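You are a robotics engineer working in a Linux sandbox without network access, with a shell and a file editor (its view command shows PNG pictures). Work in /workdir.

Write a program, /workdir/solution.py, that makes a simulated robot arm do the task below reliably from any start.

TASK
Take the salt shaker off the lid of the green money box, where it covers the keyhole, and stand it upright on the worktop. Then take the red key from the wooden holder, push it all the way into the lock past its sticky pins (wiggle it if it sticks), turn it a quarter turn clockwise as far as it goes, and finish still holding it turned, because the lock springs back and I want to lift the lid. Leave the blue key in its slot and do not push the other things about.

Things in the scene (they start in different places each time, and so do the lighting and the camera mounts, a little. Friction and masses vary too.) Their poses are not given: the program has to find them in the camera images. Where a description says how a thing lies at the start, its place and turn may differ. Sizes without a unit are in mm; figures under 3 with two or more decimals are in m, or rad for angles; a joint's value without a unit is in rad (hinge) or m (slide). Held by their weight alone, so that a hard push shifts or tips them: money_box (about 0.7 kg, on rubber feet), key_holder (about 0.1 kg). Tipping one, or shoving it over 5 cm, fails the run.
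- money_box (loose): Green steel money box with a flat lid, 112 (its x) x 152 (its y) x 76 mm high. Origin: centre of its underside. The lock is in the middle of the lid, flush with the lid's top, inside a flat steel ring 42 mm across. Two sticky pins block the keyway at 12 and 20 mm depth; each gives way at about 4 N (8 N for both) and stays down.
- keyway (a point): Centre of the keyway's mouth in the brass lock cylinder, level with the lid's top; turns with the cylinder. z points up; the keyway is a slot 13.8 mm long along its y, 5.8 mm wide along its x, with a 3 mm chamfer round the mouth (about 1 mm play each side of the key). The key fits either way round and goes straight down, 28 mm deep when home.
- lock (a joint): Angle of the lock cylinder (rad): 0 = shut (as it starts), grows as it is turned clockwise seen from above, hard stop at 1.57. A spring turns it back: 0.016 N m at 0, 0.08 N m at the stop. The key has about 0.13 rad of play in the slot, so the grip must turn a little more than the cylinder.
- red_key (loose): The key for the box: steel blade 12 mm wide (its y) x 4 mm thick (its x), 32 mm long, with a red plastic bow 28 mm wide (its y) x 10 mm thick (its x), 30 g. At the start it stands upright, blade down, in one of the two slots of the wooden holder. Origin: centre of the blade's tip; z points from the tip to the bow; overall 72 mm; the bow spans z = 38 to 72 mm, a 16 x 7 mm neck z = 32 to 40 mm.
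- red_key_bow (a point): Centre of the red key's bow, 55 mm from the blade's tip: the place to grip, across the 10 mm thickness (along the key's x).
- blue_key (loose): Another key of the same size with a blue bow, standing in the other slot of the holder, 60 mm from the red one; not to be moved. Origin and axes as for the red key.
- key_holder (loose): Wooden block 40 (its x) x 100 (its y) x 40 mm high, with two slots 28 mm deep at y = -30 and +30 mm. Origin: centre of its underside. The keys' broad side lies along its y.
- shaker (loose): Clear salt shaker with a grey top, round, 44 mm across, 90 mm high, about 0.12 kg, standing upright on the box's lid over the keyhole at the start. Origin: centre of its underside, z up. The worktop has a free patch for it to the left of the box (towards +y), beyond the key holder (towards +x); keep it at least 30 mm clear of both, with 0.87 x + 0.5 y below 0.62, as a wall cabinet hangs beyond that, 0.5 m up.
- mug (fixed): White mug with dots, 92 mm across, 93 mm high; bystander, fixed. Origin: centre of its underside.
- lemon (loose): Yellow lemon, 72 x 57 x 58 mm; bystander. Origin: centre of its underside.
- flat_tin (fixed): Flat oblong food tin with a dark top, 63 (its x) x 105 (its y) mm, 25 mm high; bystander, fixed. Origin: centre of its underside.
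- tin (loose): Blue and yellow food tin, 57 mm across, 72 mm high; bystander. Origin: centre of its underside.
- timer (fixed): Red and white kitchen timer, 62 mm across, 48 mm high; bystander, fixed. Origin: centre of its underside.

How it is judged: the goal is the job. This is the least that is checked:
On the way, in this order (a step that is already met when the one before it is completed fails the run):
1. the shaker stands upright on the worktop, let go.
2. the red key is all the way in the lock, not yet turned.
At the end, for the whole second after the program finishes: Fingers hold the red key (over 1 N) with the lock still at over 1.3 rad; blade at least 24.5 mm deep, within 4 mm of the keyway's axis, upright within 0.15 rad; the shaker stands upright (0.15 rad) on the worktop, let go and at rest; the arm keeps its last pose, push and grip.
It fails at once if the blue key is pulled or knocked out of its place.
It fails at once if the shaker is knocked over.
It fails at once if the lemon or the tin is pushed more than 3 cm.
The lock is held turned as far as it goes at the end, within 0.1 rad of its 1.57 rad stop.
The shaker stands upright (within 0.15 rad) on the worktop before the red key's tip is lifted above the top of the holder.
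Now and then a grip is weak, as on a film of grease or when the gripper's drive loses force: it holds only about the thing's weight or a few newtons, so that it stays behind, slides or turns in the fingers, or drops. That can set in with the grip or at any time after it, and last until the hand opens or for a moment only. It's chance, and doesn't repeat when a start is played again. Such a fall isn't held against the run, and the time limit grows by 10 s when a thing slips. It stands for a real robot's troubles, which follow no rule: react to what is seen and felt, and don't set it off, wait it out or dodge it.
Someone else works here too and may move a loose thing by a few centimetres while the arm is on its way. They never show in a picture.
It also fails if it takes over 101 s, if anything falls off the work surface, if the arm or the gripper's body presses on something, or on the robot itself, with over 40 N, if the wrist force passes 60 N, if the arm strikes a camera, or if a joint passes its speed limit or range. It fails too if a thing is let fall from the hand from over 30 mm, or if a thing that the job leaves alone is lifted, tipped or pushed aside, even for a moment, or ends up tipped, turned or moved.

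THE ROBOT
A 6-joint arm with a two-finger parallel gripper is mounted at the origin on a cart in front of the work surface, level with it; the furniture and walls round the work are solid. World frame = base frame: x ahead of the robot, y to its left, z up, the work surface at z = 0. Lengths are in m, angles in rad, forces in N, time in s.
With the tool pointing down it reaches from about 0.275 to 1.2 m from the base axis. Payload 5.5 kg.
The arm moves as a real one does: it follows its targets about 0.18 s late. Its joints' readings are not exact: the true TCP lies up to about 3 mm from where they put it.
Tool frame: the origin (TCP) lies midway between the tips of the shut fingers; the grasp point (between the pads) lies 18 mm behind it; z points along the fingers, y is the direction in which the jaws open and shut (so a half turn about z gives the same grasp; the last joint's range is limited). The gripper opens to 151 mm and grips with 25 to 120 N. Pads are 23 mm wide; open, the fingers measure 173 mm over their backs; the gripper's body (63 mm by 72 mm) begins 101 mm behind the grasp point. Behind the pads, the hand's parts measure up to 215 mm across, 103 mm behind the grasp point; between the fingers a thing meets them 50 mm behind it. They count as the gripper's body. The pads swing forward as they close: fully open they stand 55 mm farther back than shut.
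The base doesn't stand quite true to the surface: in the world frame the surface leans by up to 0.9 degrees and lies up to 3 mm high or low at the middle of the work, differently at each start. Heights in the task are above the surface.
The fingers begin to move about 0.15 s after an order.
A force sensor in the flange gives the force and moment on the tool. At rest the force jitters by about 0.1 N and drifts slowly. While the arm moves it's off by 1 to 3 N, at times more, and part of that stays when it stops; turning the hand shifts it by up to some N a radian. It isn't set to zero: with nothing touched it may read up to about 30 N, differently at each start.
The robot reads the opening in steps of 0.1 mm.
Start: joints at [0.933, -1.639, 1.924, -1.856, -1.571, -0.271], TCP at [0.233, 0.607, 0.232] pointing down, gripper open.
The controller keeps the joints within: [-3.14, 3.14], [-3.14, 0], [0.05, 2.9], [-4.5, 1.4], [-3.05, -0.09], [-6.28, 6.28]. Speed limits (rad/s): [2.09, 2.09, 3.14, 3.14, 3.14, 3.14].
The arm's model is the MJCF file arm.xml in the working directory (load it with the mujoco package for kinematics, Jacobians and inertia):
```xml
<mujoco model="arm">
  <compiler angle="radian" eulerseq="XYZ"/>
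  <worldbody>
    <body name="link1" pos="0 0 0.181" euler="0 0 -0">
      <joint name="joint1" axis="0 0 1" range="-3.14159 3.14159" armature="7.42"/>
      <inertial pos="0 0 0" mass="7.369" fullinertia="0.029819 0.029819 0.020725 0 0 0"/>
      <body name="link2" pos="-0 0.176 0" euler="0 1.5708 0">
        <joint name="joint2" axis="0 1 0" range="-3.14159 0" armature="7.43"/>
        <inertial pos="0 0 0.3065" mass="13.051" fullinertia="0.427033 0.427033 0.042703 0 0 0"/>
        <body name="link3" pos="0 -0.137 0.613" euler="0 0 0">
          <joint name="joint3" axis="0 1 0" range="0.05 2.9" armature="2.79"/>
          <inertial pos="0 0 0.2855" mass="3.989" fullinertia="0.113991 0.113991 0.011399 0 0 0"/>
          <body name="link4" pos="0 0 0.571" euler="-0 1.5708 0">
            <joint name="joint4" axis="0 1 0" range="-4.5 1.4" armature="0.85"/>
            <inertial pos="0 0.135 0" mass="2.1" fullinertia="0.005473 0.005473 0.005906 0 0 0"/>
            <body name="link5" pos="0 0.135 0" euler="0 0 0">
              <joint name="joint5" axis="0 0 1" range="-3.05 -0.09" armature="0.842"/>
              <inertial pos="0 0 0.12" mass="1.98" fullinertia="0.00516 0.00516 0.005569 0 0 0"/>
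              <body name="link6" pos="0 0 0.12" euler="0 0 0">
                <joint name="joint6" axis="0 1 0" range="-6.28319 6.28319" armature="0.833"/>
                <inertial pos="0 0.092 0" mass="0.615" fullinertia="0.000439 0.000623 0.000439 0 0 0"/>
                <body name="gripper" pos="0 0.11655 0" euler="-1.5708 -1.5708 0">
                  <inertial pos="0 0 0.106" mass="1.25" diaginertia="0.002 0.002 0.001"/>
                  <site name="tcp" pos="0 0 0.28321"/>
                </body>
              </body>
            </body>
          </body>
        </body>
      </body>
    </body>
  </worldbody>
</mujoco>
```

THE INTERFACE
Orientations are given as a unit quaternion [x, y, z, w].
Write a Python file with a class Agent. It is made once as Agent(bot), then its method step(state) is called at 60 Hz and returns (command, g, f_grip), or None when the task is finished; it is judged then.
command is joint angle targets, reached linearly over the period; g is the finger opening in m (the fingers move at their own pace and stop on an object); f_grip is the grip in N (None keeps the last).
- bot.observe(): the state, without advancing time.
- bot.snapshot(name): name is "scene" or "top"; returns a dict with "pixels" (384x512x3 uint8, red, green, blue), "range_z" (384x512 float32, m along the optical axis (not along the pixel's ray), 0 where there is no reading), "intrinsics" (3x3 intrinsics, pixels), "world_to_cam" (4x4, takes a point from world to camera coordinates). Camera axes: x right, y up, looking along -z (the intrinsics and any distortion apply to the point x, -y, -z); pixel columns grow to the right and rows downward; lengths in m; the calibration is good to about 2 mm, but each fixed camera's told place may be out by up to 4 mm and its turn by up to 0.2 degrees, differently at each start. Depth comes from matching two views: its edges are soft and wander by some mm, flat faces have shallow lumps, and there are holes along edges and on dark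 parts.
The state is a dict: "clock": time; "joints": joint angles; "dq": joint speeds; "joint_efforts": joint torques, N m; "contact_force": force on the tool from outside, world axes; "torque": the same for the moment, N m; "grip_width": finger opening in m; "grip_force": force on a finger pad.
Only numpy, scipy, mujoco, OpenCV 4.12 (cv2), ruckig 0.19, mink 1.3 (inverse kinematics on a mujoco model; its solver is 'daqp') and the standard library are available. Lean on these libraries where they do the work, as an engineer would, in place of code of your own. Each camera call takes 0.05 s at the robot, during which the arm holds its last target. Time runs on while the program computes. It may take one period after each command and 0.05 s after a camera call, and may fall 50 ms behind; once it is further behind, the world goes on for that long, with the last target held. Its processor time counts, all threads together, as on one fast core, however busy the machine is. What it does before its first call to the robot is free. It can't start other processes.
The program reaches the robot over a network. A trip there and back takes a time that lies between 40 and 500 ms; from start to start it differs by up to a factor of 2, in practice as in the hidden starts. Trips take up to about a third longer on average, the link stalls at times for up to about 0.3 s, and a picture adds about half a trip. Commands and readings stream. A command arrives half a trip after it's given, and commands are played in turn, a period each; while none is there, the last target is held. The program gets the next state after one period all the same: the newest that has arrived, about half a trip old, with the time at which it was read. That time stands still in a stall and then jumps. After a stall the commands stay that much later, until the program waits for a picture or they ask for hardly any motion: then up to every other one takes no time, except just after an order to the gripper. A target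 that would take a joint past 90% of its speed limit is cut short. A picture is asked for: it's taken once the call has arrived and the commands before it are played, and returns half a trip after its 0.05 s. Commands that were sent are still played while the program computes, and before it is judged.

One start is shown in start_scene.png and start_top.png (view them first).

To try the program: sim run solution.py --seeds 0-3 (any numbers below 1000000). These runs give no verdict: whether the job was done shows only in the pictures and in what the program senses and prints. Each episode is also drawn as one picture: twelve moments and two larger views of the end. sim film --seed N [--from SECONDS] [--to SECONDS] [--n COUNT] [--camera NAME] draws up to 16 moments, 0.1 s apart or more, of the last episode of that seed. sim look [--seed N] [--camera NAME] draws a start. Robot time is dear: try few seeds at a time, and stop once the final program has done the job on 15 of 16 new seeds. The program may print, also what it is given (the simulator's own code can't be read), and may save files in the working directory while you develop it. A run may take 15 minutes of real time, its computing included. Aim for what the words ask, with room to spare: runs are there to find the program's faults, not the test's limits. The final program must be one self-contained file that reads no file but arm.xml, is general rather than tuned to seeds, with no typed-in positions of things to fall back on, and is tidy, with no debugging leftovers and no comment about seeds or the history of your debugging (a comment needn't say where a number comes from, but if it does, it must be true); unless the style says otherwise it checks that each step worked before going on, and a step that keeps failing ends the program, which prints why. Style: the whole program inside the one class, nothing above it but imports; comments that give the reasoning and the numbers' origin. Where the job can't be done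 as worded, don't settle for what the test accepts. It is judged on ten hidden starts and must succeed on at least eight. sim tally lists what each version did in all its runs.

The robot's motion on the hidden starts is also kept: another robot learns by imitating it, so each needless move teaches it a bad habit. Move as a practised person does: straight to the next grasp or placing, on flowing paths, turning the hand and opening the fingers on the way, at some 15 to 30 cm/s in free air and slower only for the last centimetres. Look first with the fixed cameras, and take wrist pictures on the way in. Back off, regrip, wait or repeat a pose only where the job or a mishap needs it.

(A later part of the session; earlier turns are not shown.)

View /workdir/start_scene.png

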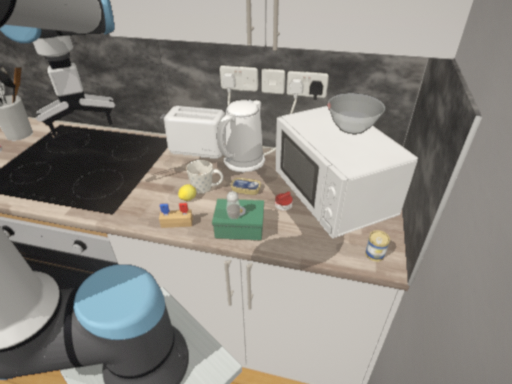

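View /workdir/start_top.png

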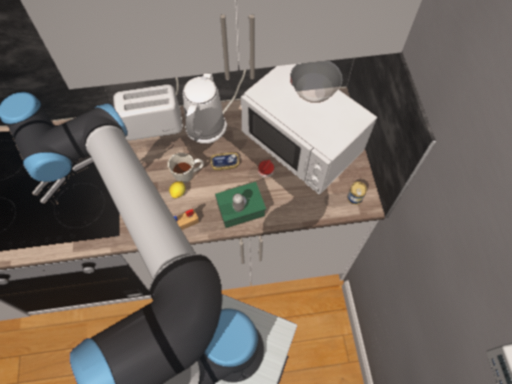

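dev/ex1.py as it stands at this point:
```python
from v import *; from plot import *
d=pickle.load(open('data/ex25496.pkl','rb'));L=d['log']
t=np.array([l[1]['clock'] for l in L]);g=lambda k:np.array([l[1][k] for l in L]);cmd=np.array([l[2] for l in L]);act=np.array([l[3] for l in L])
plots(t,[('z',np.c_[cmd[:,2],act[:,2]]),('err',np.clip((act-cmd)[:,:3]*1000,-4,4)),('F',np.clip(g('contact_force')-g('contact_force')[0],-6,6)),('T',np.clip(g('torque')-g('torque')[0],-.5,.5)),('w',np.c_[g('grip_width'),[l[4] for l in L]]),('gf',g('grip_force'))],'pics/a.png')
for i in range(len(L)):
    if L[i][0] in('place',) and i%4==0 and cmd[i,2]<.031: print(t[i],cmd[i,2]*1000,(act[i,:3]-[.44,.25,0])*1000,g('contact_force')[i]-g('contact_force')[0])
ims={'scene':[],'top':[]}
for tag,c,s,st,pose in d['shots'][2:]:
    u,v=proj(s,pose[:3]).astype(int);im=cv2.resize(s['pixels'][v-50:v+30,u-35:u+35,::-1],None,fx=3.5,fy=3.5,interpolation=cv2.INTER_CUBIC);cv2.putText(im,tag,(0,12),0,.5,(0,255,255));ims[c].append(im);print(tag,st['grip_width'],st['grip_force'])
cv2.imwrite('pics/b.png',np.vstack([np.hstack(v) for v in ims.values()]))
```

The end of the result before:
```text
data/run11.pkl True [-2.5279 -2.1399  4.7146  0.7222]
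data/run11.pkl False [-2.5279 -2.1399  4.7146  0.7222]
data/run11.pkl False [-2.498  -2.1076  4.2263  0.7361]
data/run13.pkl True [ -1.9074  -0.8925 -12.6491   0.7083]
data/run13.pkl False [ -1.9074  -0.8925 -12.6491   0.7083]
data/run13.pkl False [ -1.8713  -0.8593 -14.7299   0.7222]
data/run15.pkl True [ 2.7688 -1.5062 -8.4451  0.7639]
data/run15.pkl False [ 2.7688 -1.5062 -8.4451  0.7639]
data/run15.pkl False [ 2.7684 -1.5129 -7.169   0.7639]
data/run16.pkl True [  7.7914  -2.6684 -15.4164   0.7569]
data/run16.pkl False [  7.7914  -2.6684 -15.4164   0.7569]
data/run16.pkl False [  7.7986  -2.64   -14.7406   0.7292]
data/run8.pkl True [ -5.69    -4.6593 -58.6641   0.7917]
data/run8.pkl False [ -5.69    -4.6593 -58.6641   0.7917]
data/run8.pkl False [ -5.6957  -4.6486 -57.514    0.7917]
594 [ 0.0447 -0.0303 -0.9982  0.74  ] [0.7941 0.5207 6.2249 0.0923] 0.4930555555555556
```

```bash
cd /workdir; sim run solution.py --seeds 200-207 | cut -c1-200
```

```text
seed 200: ran (28.06 s, 0.33 s of it while the program computed)
  peaks (forces smoothed over 0.04 s; joint_speed as a share of its limit): {'wrist_N': 29.25, 'joint_speed': 0.38}
  printed:
    Done: the key is 29 mm deep and held against the lock's stop, turned 1.87 rad.
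seed 201: ran (27.39 s, 0.13 s of it while the program computed)
  peaks (forces smoothed over 0.04 s; joint_speed as a share of its limit): {'wrist_N': 33.96, 'joint_speed': 0.38}
  printed:
    Done: the key is 28 mm deep and held against the lock's stop, turned 1.84 rad.
seed 202: ran (26.65 s, 0.24 s of it while the program computed)
  peaks (forces smoothed over 0.04 s; joint_speed as a share of its limit): {'wrist_N': 22.43, 'joint_speed': 0.38}
  printed:
    Done: the key is 29 mm deep and held against the lock's stop, turned 1.86 rad.
seed 203: ran (35.17 s, 0.13 s of it while the program computed)
  peaks (forces smoothed over 0.04 s; joint_speed as a share of its limit): {'wrist_N': 25.0, 'joint_speed': 0.38}
  printed:
    The shaker slipped: looking for it again.
    Done: the key is 30 mm deep and held against the lock's stop, turned 1.85 rad.
seed 204: ran (27.2 s, 0.09 s of it while the program computed)
  peaks (forces smoothed over 0.04 s; joint_speed as a share of its limit): {'wrist_N': 21.86, 'joint_speed': 0.37}
  printed:
    Done: the key is 27 mm deep and held against the lock's stop, turned 1.85 rad.
seed 205: ran (27.64 s, 0.17 s of it while the program computed)
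  peaks (forces smoothed over 0.04 s; joint_speed as a share of its limit): {'wrist_N': 22.32, 'joint_speed': 0.44}
  printed:
    Done: the key is 28 mm deep and held against the lock's stop, turned 1.87 rad.
seed 206: ran (38.87 s, 0.28 s of it while the program computed)
  peaks (forces smoothed over 0.04 s; joint_speed as a share of its limit): {'wrist_N': 22.74, 'joint_speed': 0.37}
  printed:
    The shaker slipped: looking for it again.
    The shaker slipped: looking for it again.
    Done: the key is 29 mm deep and held against the lock's stop, turned 1.82 rad.
seed 207: ran (30.52 s, 0.19 s of it while the program computed)
  peaks (forces smoothed over 0.04 s; joint_speed as a share of its limit): {'wrist_N': 25.47, 'joint_speed': 0.38}
  printed:
    The grip on the key is weak: gripping it again in the holder.
    The grip on the key is weak: gripping it again in the holder.
    Done: the key is 30 mm deep and held against the lock's stop, turned 1.84 rad.
seed 200 drawn, picture: /workdir/pics/film_76_200.png
seed 201 drawn, picture: /workdir/pics/film_76_201.png
seed 202 drawn, picture: /workdir/pics/film_76_202.png
seed 203 drawn, picture: /workdir/pics/film_76_203.png
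seed 204 drawn, picture: /workdir/pics/film_76_204.png
seed 205 drawn, picture: /workdir/pics/film_76_205.png
seed 206 drawn, picture: /workdir/pics/film_76_206.png
seed 207 drawn, picture: /workdir/pics/film_76_207.png
8 run
```

```bash
cd /workdir; sim run solution.py --seeds 208-215 | cut -c1-200 | grep -v printed
```

View /workdir/pics/film_76_206.png

```text
seed 208: ran (25.85 s, 0.26 s of it while the program computed)
  peaks (forces smoothed over 0.04 s; joint_speed as a share of its limit): {'wrist_N': 22.01, 'joint_speed': 0.52}
    Done: the key is 28 mm deep and held against the lock's stop, turned 1.85 rad.
seed 209: ran (27.26 s, 0.06 s of it while the program computed)
  peaks (forces smoothed over 0.04 s; joint_speed as a share of its limit): {'wrist_N': 24.71, 'joint_speed': 0.38}
    Done: the key is 27 mm deep and held against the lock's stop, turned 1.85 rad.
seed 210: ran (27.88 s, 0.12 s of it while the program computed)
  peaks (forces smoothed over 0.04 s; joint_speed as a share of its limit): {'wrist_N': 22.31, 'joint_speed': 0.43}
    Done: the key is 28 mm deep and held against the lock's stop, turned 1.86 rad.
seed 211: ran (26.54 s, 0.1 s of it while the program computed)
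  peaks (forces smoothed over 0.04 s; joint_speed as a share of its limit): {'wrist_N': 22.23, 'joint_speed': 0.38}
    Done: the key is 28 mm deep and held against the lock's stop, turned 1.85 rad.
seed 212: ran (38.67 s, 0.07 s of it while the program computed)
  peaks (forces smoothed over 0.04 s; joint_speed as a share of its limit): {'wrist_N': 23.98, 'joint_speed': 0.38}
    The shaker slipped: looking for it again.
    The grip on the key is weak or askew: gripping it again in the lock.
    Done: the key is 28 mm deep and held against the lock's stop, turned 1.85 rad.
seed 213: ran (26.02 s, 0.07 s of it while the program computed)
  peaks (forces smoothed over 0.04 s; joint_speed as a share of its limit): {'wrist_N': 21.96, 'joint_speed': 0.38}
    Done: the key is 27 mm deep and held against the lock's stop, turned 1.84 rad.
seed 214: ran (31.19 s, 0.07 s of it while the program computed)
  peaks (forces smoothed over 0.04 s; joint_speed as a share of its limit): {'wrist_N': 28.69, 'joint_speed': 0.52}
    The grip on the key is weak: gripping it again in the holder.
    Done: the key is 29 mm deep and held against the lock's stop, turned 1.86 rad.
seed 215: ran (26.31 s, 0.07 s of it while the program computed)
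  peaks (forces smoothed over 0.04 s; joint_speed as a share of its limit): {'wrist_N': 25.71, 'joint_speed': 0.38}
    Done: the key is 29 mm deep and held against the lock's stop, turned 1.84 rad.
seed 208 drawn, picture: /workdir/pics/film_84_208.png
seed 209 drawn, picture: /workdir/pics/film_84_209.png
seed 210 drawn, picture: /workdir/pics/film_84_210.png
seed 211 drawn, picture: /workdir/pics/film_84_211.png
seed 212 drawn, picture: /workdir/pics/film_84_212.png
seed 213 drawn, picture: /workdir/pics/film_84_213.png
seed 214 drawn, picture: /workdir/pics/film_84_214.png
seed 215 drawn, picture: /workdir/pics/film_84_215.png
8 run
```

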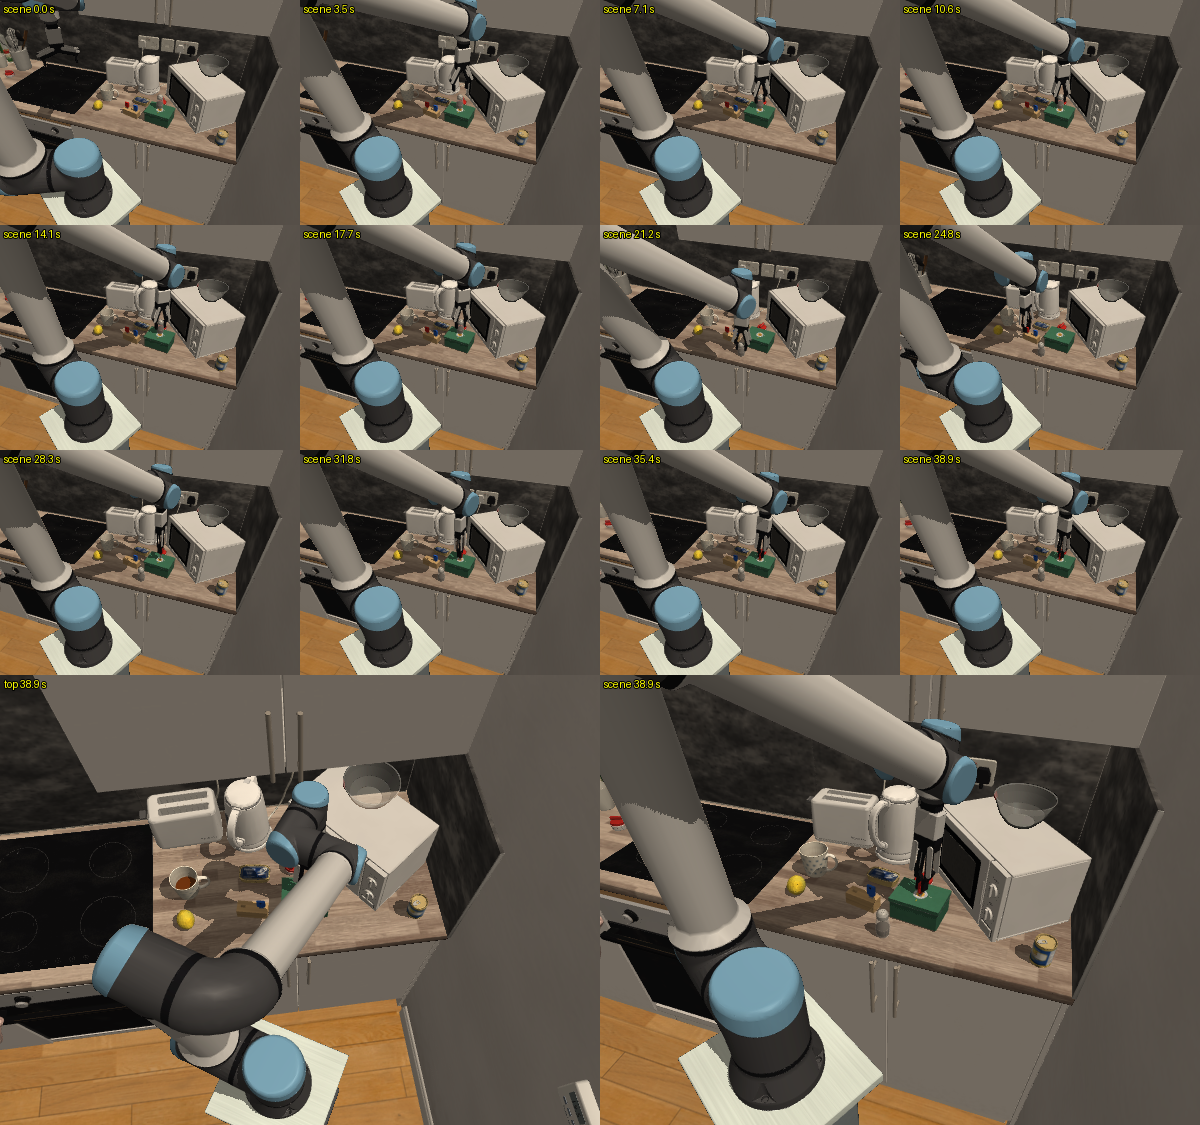

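```bash
cd /workdir; python - <<'E'
import cv2,glob,numpy as np
ims=[]
for s in range(200,216):
    im=cv2.imread(glob.glob(f'pics/film_*_{s}.png')[0])[815:985,770:1010];im=cv2.resize(im,None,fx=2,fy=2,interpolation=cv2.INTER_CUBIC);cv2.putText(im,str(s),(3,16),0,.6,(0,255,255));ims.append(im)
cv2.imwrite('pics/a.png',np.vstack([np.hstack(ims[i:i+4]) for i in range(0,16,4)]))
E
sim tally solution.py; sed -n '478,700p' solution.py; awk 'length>120' solution.py; wc -l solution.py
```

View /workdir/pics/a.png

```text
version 1, dev/cap.py: 6 runs, on seeds 0-5; peak wrist force 0 N, highest fall 0 mm, largest shift of a thing to be left alone 0 mm
version 2, dev/explore.py: 2 runs, on seeds 0-1; peak wrist force 37 N, highest fall 0 mm, largest shift of a thing to be left alone 14 mm
version 3, dev/run.py: 3 runs, on seeds 0-2; peak wrist force 28 N, highest fall 0 mm, largest shift of a thing to be left alone 1 mm
version 4, dev/run.py: 4 runs, on seeds 1-4; peak wrist force 29 N, highest fall 0 mm, largest shift of a thing to be left alone 1 mm
version 5, dev/run.py: 6 runs, on seeds 5-10; peak wrist force 23 N, highest fall 0 mm, largest shift of a thing to be left alone 5 mm
version 6, dev/run.py: 4 runs, on seeds 11-14; peak wrist force 29 N, highest fall 0 mm, largest shift of a thing to be left alone 2 mm
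version 7, dev/cap.py: 24 runs, on seeds 100-123; peak wrist force 0 N, highest fall 0 mm, largest shift of a thing to be left alone 0 mm
version 8, dev/run.py: 3 runs, on seeds 14-16; peak wrist force 33 N, highest fall 0 mm, largest shift of a thing to be left alone 1 mm
version 9, dev/run.py: 10 runs, on seeds 17-26; peak wrist force 26 N, highest fall 0 mm, largest shift of a thing to be left alone 5 mm
version 10, dev/run.py: 3 runs, on seeds 27-29; peak wrist force 1 N, highest fall 0 mm, largest shift of a thing to be left alone 0 mm
version 11, dev/run.py: 3 runs, on seeds 27-29; peak wrist force 32 N, highest fall 5 mm, largest shift of a thing to be left alone 1 mm
version 12, solution.py as it stands: 16 runs, on seeds 200-215; peak wrist force 34 N, highest fall 3 mm, largest shift of a thing to be left alone 3 mm
        length = max(np.linalg.norm(across[:2]), 0.2 * abs(across[3:]).max(), 1e-6)  # 0.2 m for a radian
        up = self.ramp(cruise - start[2], acceleration=0.25 if gently else 0.7)
        along, down = self.ramp(length), self.ramp(cruise - end[2])
        if not drop and cruise == start[2] and len(along) > len(down):
            down = along * down[-1] / length  # nothing to clear: a straight line
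        # Times are in periods: when the move across starts, and how long after that the descent does.
        t_along = np.searchsorted(up, rise - 1e-6)
        t_down = max(np.searchsorted(along, length - 0.002) - np.searchsorted(down, down[-1] - drop), 0)
        if up[-1] > 0:
            t_down = max(t_down, np.searchsorted(along, length - 0.04))
        at = lambda ramp, t: np.interp(t, np.arange(len(ramp) + 1), np.r_[0, ramp])
        t, rate, aborted = 0.0, 1.0, False
        while rate > 0 and t < max(len(up), t_along + len(along), t_along + t_down + len(down)):
            aborted = aborted or abort()
            rate -= aborted * self.DT / 0.2
            t += max(rate, 0.0)
            if t - 1 <= t_along < t and (aborted or (gently and self.hand()[2] < start[2] + 0.007)):
                t_along = t
            self.pose = start + across * at(along, t - t_along) / length
            self.pose[2] += at(up, t) - at(down, t - t_along - t_down)
            if opening is not None and t > t_along:
                self.opening = opening
            yield
        return not aborted

    def settle(self):
        """Waits until the readings show that the hand has come down to its target."""
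        yield from self.until(lambda: self.hand()[2] - self.pose[2] < 0.0015, 1.2)

    def creep(self, lead):
        """One period of a descent whose target stays within `lead` of the last known position.

        News of a contact takes about 0.4 s to act on, too long for an arm that builds 14 to 20 N
        for each mm it is held back. Limiting the lead limits the force, whatever the network does.
        """
        behind = self.hand()[2] - self.pose[2]
        self.pose[2] -= 0.03 * np.clip(1 - behind / lead, -1, 1) * self.DT

    def give_way(self, force, doubt):
        """One period's sideways yield, so that the lock steers the key and the key does not shove the box.

        0.3 mm/s for each N beyond the sensor's doubt is slow enough not to swing with the delay.
        """
        push = max(np.linalg.norm(force[:2]), 1e-9)
        return force[:2] / push * np.clip(push - doubt, 0.0, 8.0) * 3e-4 * self.DT

    def until(self, condition, seconds):
        for _ in range(round(seconds / self.DT)):
            if condition():
                return True
            yield
        return False

    def pause(self, seconds):
        yield from self.until(lambda: False, seconds)

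    def grip(self, force, narrowest, widest):
        """Shuts the fingers; True if they stop firmly on something of the expected width."""
        yield from self.pause(0.1)  # the fingers follow orders sooner than the arm does
        self.opening, self.force = 0.0, force
        yield from self.until(lambda: self.state["grip_width"] < narrowest or not self.weak(), 1.5)
        yield from self.pause(0.05)
        return narrowest < self.state["grip_width"] < widest and not self.weak()

    def release(self, opening):
        """Opens the fingers and waits until they are felt to be on their way."""
        width, self.opening = self.state["grip_width"], opening
        yield from self.until(lambda: self.state["grip_width"] > min(width + 0.003, opening - 0.001), 1.5)

    def weak(self):
        """A sound grip reads close to the force asked for."""
        return self.state["grip_force"] < 0.6 * self.force

    def girth(self):
        """Width of the thing held: the pads give by 0.045 mm for each N (measured on the key)."""
        return self.state["grip_width"] + 4.5e-5 * self.state["grip_force"]

    # ------------------------------------------------------------------ room to move

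    def chart(self, view):
        """Adds a picture to the map of what is bare and what stands how high."""
        kernel = np.ones((3, 3), np.uint8)
        # Depth edges smear into the air behind a thing; real faces step less than 30 mm in 3 pixels.
        solid = (cv2.morphologyEx(view.depth, cv2.MORPH_GRADIENT, kernel) < 0.03) & (abs(view.height - 0.125) < 0.135)
        p, height, wood = view.xyz[solid], view.height[solid], view.wood[solid]
        hand = (np.linalg.norm(p[:, :2] - self.pose[:2], axis=1) < 0.1) & (p[:, 2] > self.pose[2] - 0.02)
        on_lid = self.gap_to(p[:, :2], self.box, self.BOX) < 0.02
        height = np.where(on_lid, np.minimum(height, self.BOX[2]), height)
        cell = np.floor((p[:, :2] - self.MAP_CORNER) / self.CELL).astype(int)
        use = ((cell >= 0) & (cell < self.MAP_SHAPE)).all(1) & ~hand
        # 12 mm is above the depth's lumps and below the lowest thing, the 25 mm tin.
        np.maximum.at(self.tallest, tuple(cell[use & (height > 0.012)].T), height[use & (height > 0.012)])
        self.bare[tuple(cell[use & wood & (height < 0.007)].T)] = True

    def gap_to(self, xy, pose, size):
        """Distance from points to the outline of a block with this (x, y, yaw)."""
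        local = (xy - pose[:2]) @ self.axes(pose[2])[:2, :2]
        return np.linalg.norm(np.maximum(abs(local) - size[:2] / 2, 0), axis=-1)

    def gap_to_box_and_holder(self, xy):
        holder = np.r_[np.mean(self.keys, axis=0), self.key_yaw(*self.keys)]
        return np.minimum(self.gap_to(xy, self.box, self.BOX), self.gap_to(xy, holder, self.HOLDER))

    def cruise_height(self, end, hang, shaker=None):
        """TCP height at which a load hanging this far below passes 25 mm over everything on the way."""
        way = end[:2] - self.pose[:2]
        strip = np.r_[self.pose[:2] + way / 2 + self.offset[:2], np.arctan2(way[1], way[0])]
        near = lambda xy: self.gap_to(xy, strip, np.array([np.linalg.norm(way), 0])) < 0.05
        # Anything over 120 mm is furniture, which the hand passes beside and not over.
        tops = [self.tallest[near(self.cells) & (self.tallest < 0.12)].max(initial=0.0)]
        tops += [self.KEY_FOOT + self.KEY_LENGTH for key in self.keys if near(key)]  # too thin for the map
        if shaker is not None and near(shaker):
            tops.append(self.SHAKER_HEIGHT)
        return self.goal(strip[:2], max(tops) + hang + 0.025, 0.0)[2]

    def roomy_yaw(self, xy, height, wanted):
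        """The yaw nearest to the wanted one that leaves room for the open hand, and that room."""
        near = (np.linalg.norm(self.cells - xy, axis=2) < 0.13) & (self.tallest > height - 0.01)
        cells, tall = self.cells[near], self.tallest[near]
        # Only the fingers (11 x 23 mm) reach the lowest 35 mm; the links above them are 35 mm thick.
        fingers, links = self.SHAKER_OPENING + np.array([0.022, 0.070])
        yaws, room = wanted + np.linspace(-1.5, 1.5, 21), []
        for yaw in yaws:
            gaps = np.where(tall > height + 0.035, self.gap_to(cells, np.r_[xy, yaw], np.array([links, 0.045])),
                            self.gap_to(cells, np.r_[xy, yaw], np.array([fingers, 0.023])))
            room.append(gaps.min(initial=0.025))
        best = np.argmax(np.array(room) - 0.008 * abs(yaws - wanted))
        return yaws[best], room[best]

    def choose_spot(self):
        """A place and a yaw for setting the shaker down."""
        red, blue = self.keys
        x, y = np.moveaxis(self.cells, 2, 0)
        free = ndimage.binary_closing(self.bare, iterations=2) & (self.tallest == 0)
        margin = ndimage.distance_transform_edt(free) * self.CELL - self.SHAKER_RADIUS
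        both = self.gap_to_box_and_holder(self.cells)
        # The task's limits (30 mm clear, 0.62 for the cabinet), with 5 and 25 mm to spare.
        allowed = (margin > 0.015) & (both > self.SHAKER_RADIUS + 0.035) & (0.87 * x + 0.5 * y < 0.595)
        cost = np.linalg.norm(self.cells - self.shaker, axis=2) + 0.5 * np.linalg.norm(self.cells - red, axis=2)
        cost += 6 * np.maximum(0.04 - margin, 0)  # room in case something is moved meanwhile
        cost += 0.2 * (y < self.box[1]) + 0.1 * (x < (red[0] + blue[0]) / 2)  # the patch that the task names
        for thing in (red, blue, self.box[:2]):  # keep these in the scene camera's sight
            back = self.eye[:2] - thing
            shadow = np.r_[thing + 0.04 * back / np.linalg.norm(back), np.arctan2(back[1], back[0])]
            cost += 0.2 * (self.gap_to(self.cells, shadow, np.array([0.08, 0])) < 0.04)
        for spot in self.cells[allowed][np.argsort(cost[allowed])][::3]:
            yaw, room = self.roomy_yaw(spot, self.SHAKER_GRIP, (self.pose[3] + self.key_yaw(red, blue)) / 2)
            if room > 0.015:
                return spot, yaw
        raise self.Failed("there is no free place for the shaker")

    # ------------------------------------------------------------------ seeing

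    def look(self):
        """A scene picture, once the arm (0.18 s behind its targets) has come to rest."""
        yield from self.pause(0.2)
        view = self.picture("scene")
        self.state = self.bot.observe()
        return view

    def picture(self, camera):
        """A picture with each pixel's ray, its point in space and its height over the worktop."""
        shot = self.bot.snapshot(camera)
        lens, to_world = shot["intrinsics"], np.linalg.inv(shot["world_to_cam"])
        axes, eye = to_world[:3, :3] * [1, -1, -1], to_world[:3, 3]
        row, column = np.indices(shot["range_z"].shape, np.float32)
        rays = cv2.transform(cv2.merge([column, row, np.ones_like(row)]), axes @ np.linalg.inv(lens))
        depth = cv2.medianBlur(shot["range_z"], 3) * (shot["range_z"] > 0)
        view = SimpleNamespace(rgb=shot["pixels"].astype(np.float32), eye=eye, camera=lens @ axes.T, rays=rays,
                               depth=depth, xyz=eye.astype(np.float32) + rays * depth[..., None])
        r, g, b = cv2.split(view.rgb)
        view.wood = (r > 45) & (r > 1.05 * b)  # not the black hob, which stands proud of the worktop
        # Loose limits, as haze and shadow wash colours out. Unlike wood, red has about as much blue as green.
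        view.green = (g > 1.07 * r) & (g > 1.08 * b)
        view.red, view.blue = (r > 1.3 * g) & (r - g > 2 * (g - b)), (b > 1.25 * r) & (b > 1.12 * g)
        if camera == "scene" and self.plane is not None:
            view.plane = self.plane
        else:
            view.plane = self.fit_worktop(view)
            if camera == "scene":
                self.plane, self.eye = view.plane, eye
        height = view.xyz @ np.float32([*-view.plane[:2], 1]) - np.float32(view.plane[2])
        view.height = np.where(depth > 0, height, -1)
        return view

    def fit_worktop(self, view):
        """The worktop as z = a x + b y + c in this camera's own, slightly wrong, world."""
        level = (abs(view.xyz[..., 2]) < 0.022) & (view.depth > 0) & view.wood
        p = view.xyz[cv2.erode(level.astype(np.uint8), np.ones((5, 5))) > 0].astype(float)
        p = p[np.linalg.norm(p[:, :2], axis=1) < 0.9]  # depth worsens with range
        terms, keep = np.c_[p[:, :2], np.ones(len(p))], slice(None)
        for _ in range(4):
            plane = np.linalg.lstsq(terms[keep], p[keep, 2], rcond=None)[0]
            off = p[:, 2] - terms @ plane
            keep = abs(off) < 2.5 * off[keep].std()
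        return plane

    @staticmethod
    def over(plane, xy, height):
        return np.concatenate([xy, (xy @ plane[:2] + plane[2] + height)[..., None]], axis=-1)

    @staticmethod
    def project(view, points):
        p = (points - view.eye) @ view.camera.T
        return p[..., :2] / p[..., 2:]

    @staticmethod
    def cast(view, mask, height):
        """Where the rays of some pixels pass a known height: much truer than their depth."""
        rays, up = view.rays[mask], np.r_[-view.plane[:2], 1]
        return view.eye[:2] + rays[:, :2] * ((view.plane[2] + height - view.eye @ up) / (rays @ up))[:, None]

    def update_box(self, view):
        """Finds the box afresh. If it is too much hidden for that, the place last seen stands."""
        rough = self.spot_box(view)  # its yaw can be 0.1 rad out
        starts = [] if rough is None else [rough + [0, 0, turn] for turn in (0.0, -0.1, 0.1)]
        best = 0.4  # sound fits find about half of the outline or more, wrong ones a third or less
        for start in starts if self.box is None else [self.box, *starts]:
            pose, share = self.fit_lid(view, start)
            if share > best:
                self.box, best = pose, share
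            if best > 0.6:
                break
964 solution.py
```

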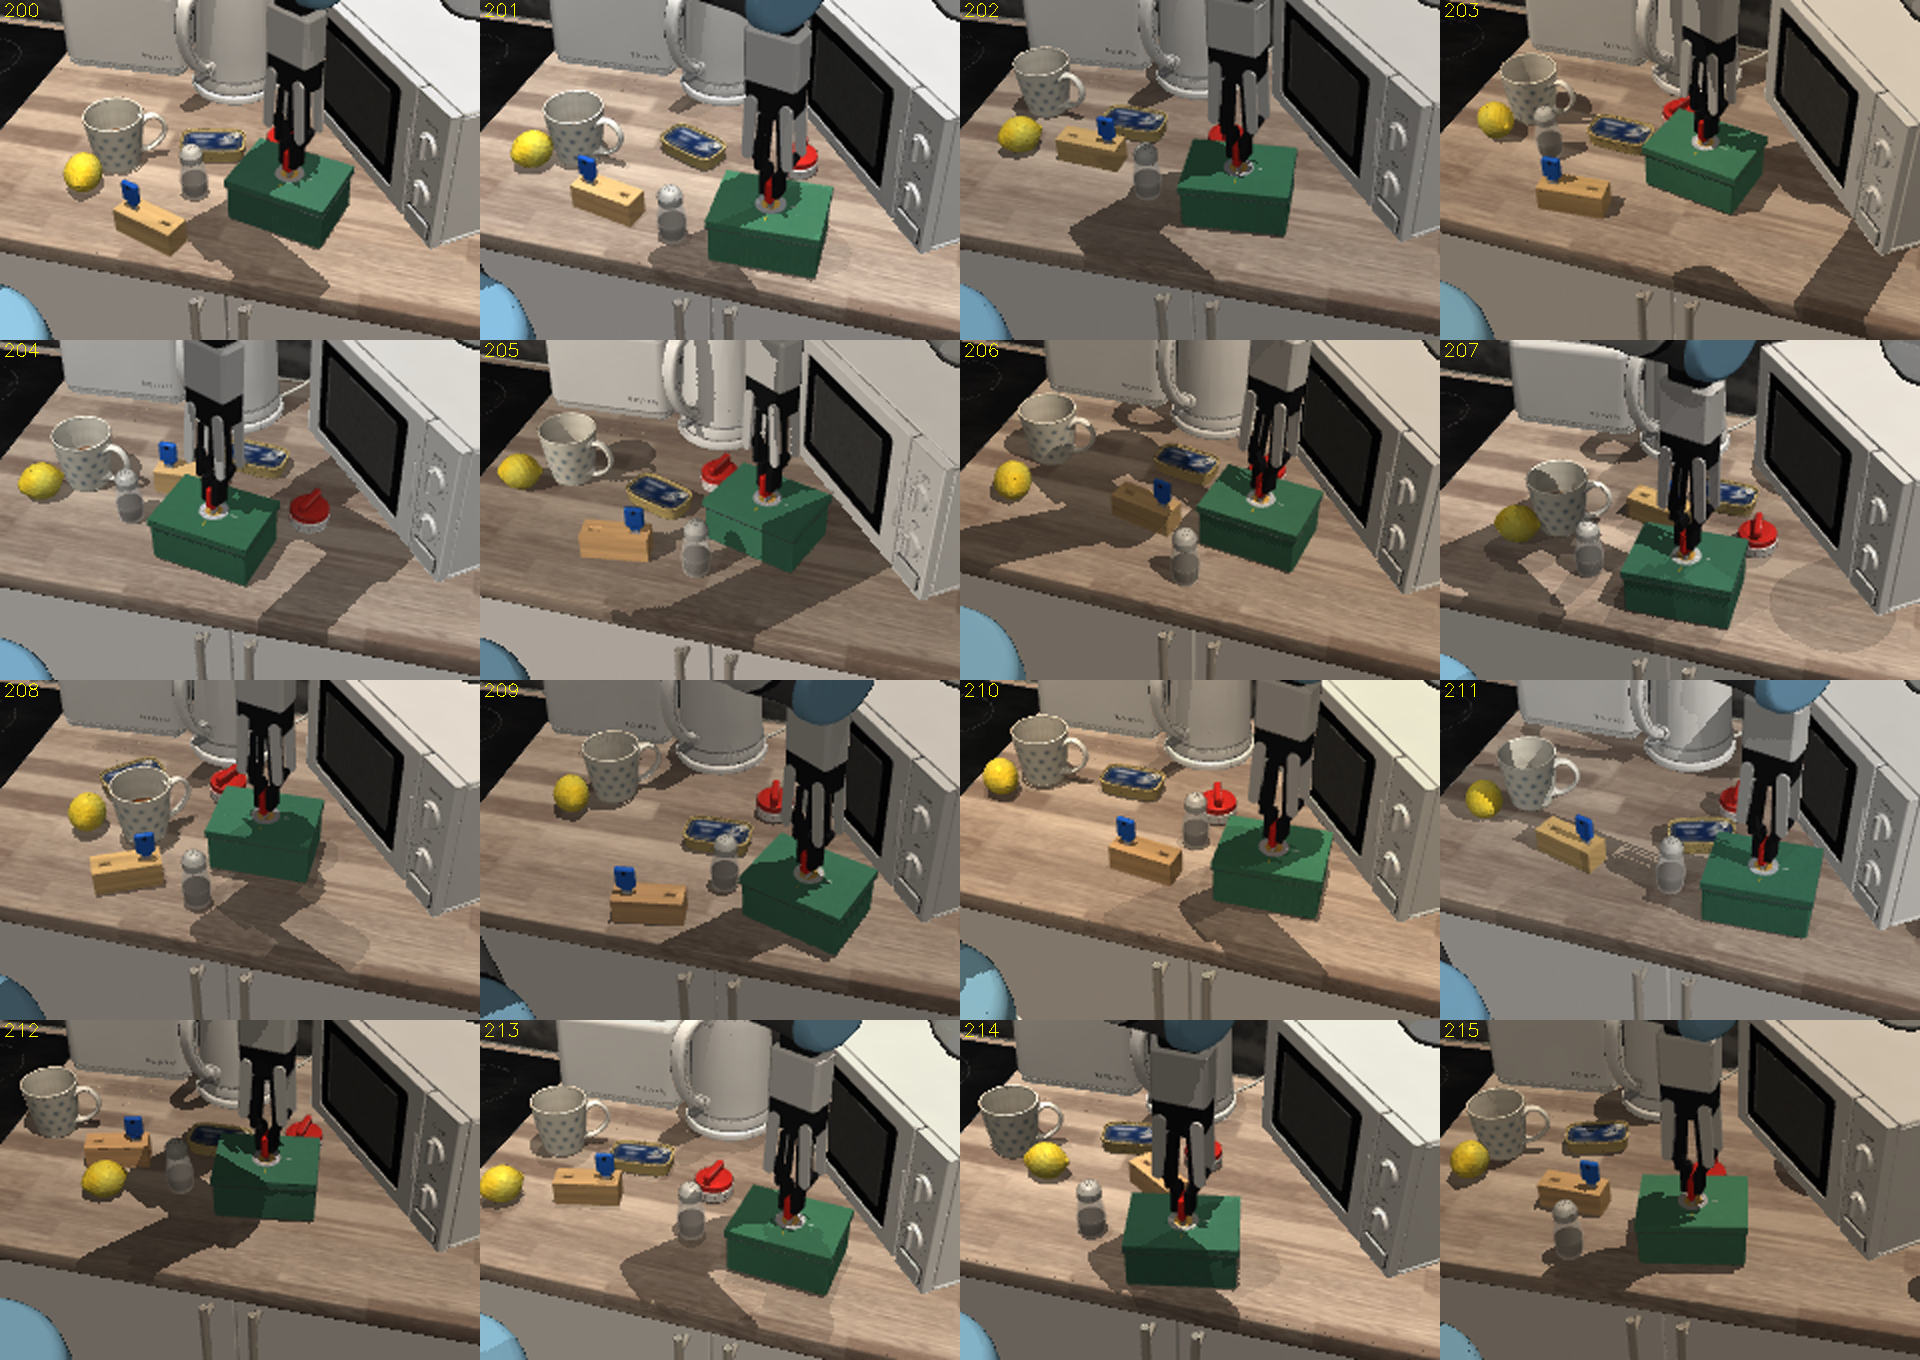

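```bash
cd /workdir && python -c "import ast;t=ast.parse(open('solution.py').read());print([type(n).__name__ for n in t.body])" && wc -l solution.py && sim tally | tail -40
```

```text
['Import', 'ImportFrom', 'Import', 'Import', 'Import', 'Import', 'Import', 'ImportFrom', 'ClassDef']
964 solution.py
version 1, dev/cap.py: 6 runs, on seeds 0-5; peak wrist force 0 N, highest fall 0 mm, largest shift of a thing to be left alone 0 mm
version 2, dev/explore.py: 2 runs, on seeds 0-1; peak wrist force 37 N, highest fall 0 mm, largest shift of a thing to be left alone 14 mm
version 3, dev/run.py: 3 runs, on seeds 0-2; peak wrist force 28 N, highest fall 0 mm, largest shift of a thing to be left alone 1 mm
version 4, dev/run.py: 4 runs, on seeds 1-4; peak wrist force 29 N, highest fall 0 mm, largest shift of a thing to be left alone 1 mm
version 5, dev/run.py: 6 runs, on seeds 5-10; peak wrist force 23 N, highest fall 0 mm, largest shift of a thing to be left alone 5 mm
version 6, dev/run.py: 4 runs, on seeds 11-14; peak wrist force 29 N, highest fall 0 mm, largest shift of a thing to be left alone 2 mm
version 7, dev/cap.py: 24 runs, on seeds 100-123; peak wrist force 0 N, highest fall 0 mm, largest shift of a thing to be left alone 0 mm
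version 8, dev/run.py: 3 runs, on seeds 14-16; peak wrist force 33 N, highest fall 0 mm, largest shift of a thing to be left alone 1 mm
version 9, dev/run.py: 10 runs, on seeds 17-26; peak wrist force 26 N, highest fall 0 mm, largest shift of a thing to be left alone 5 mm
version 10, dev/run.py: 3 runs, on seeds 27-29; peak wrist force 1 N, highest fall 0 mm, largest shift of a thing to be left alone 0 mm
version 11, dev/run.py: 3 runs, on seeds 27-29; peak wrist force 32 N, highest fall 5 mm, largest shift of a thing to be left alone 1 mm
version 12, solution.py as it stands: 16 runs, on seeds 200-215; peak wrist force 34 N, highest fall 3 mm, largest shift of a thing to be left alone 3 mm
```

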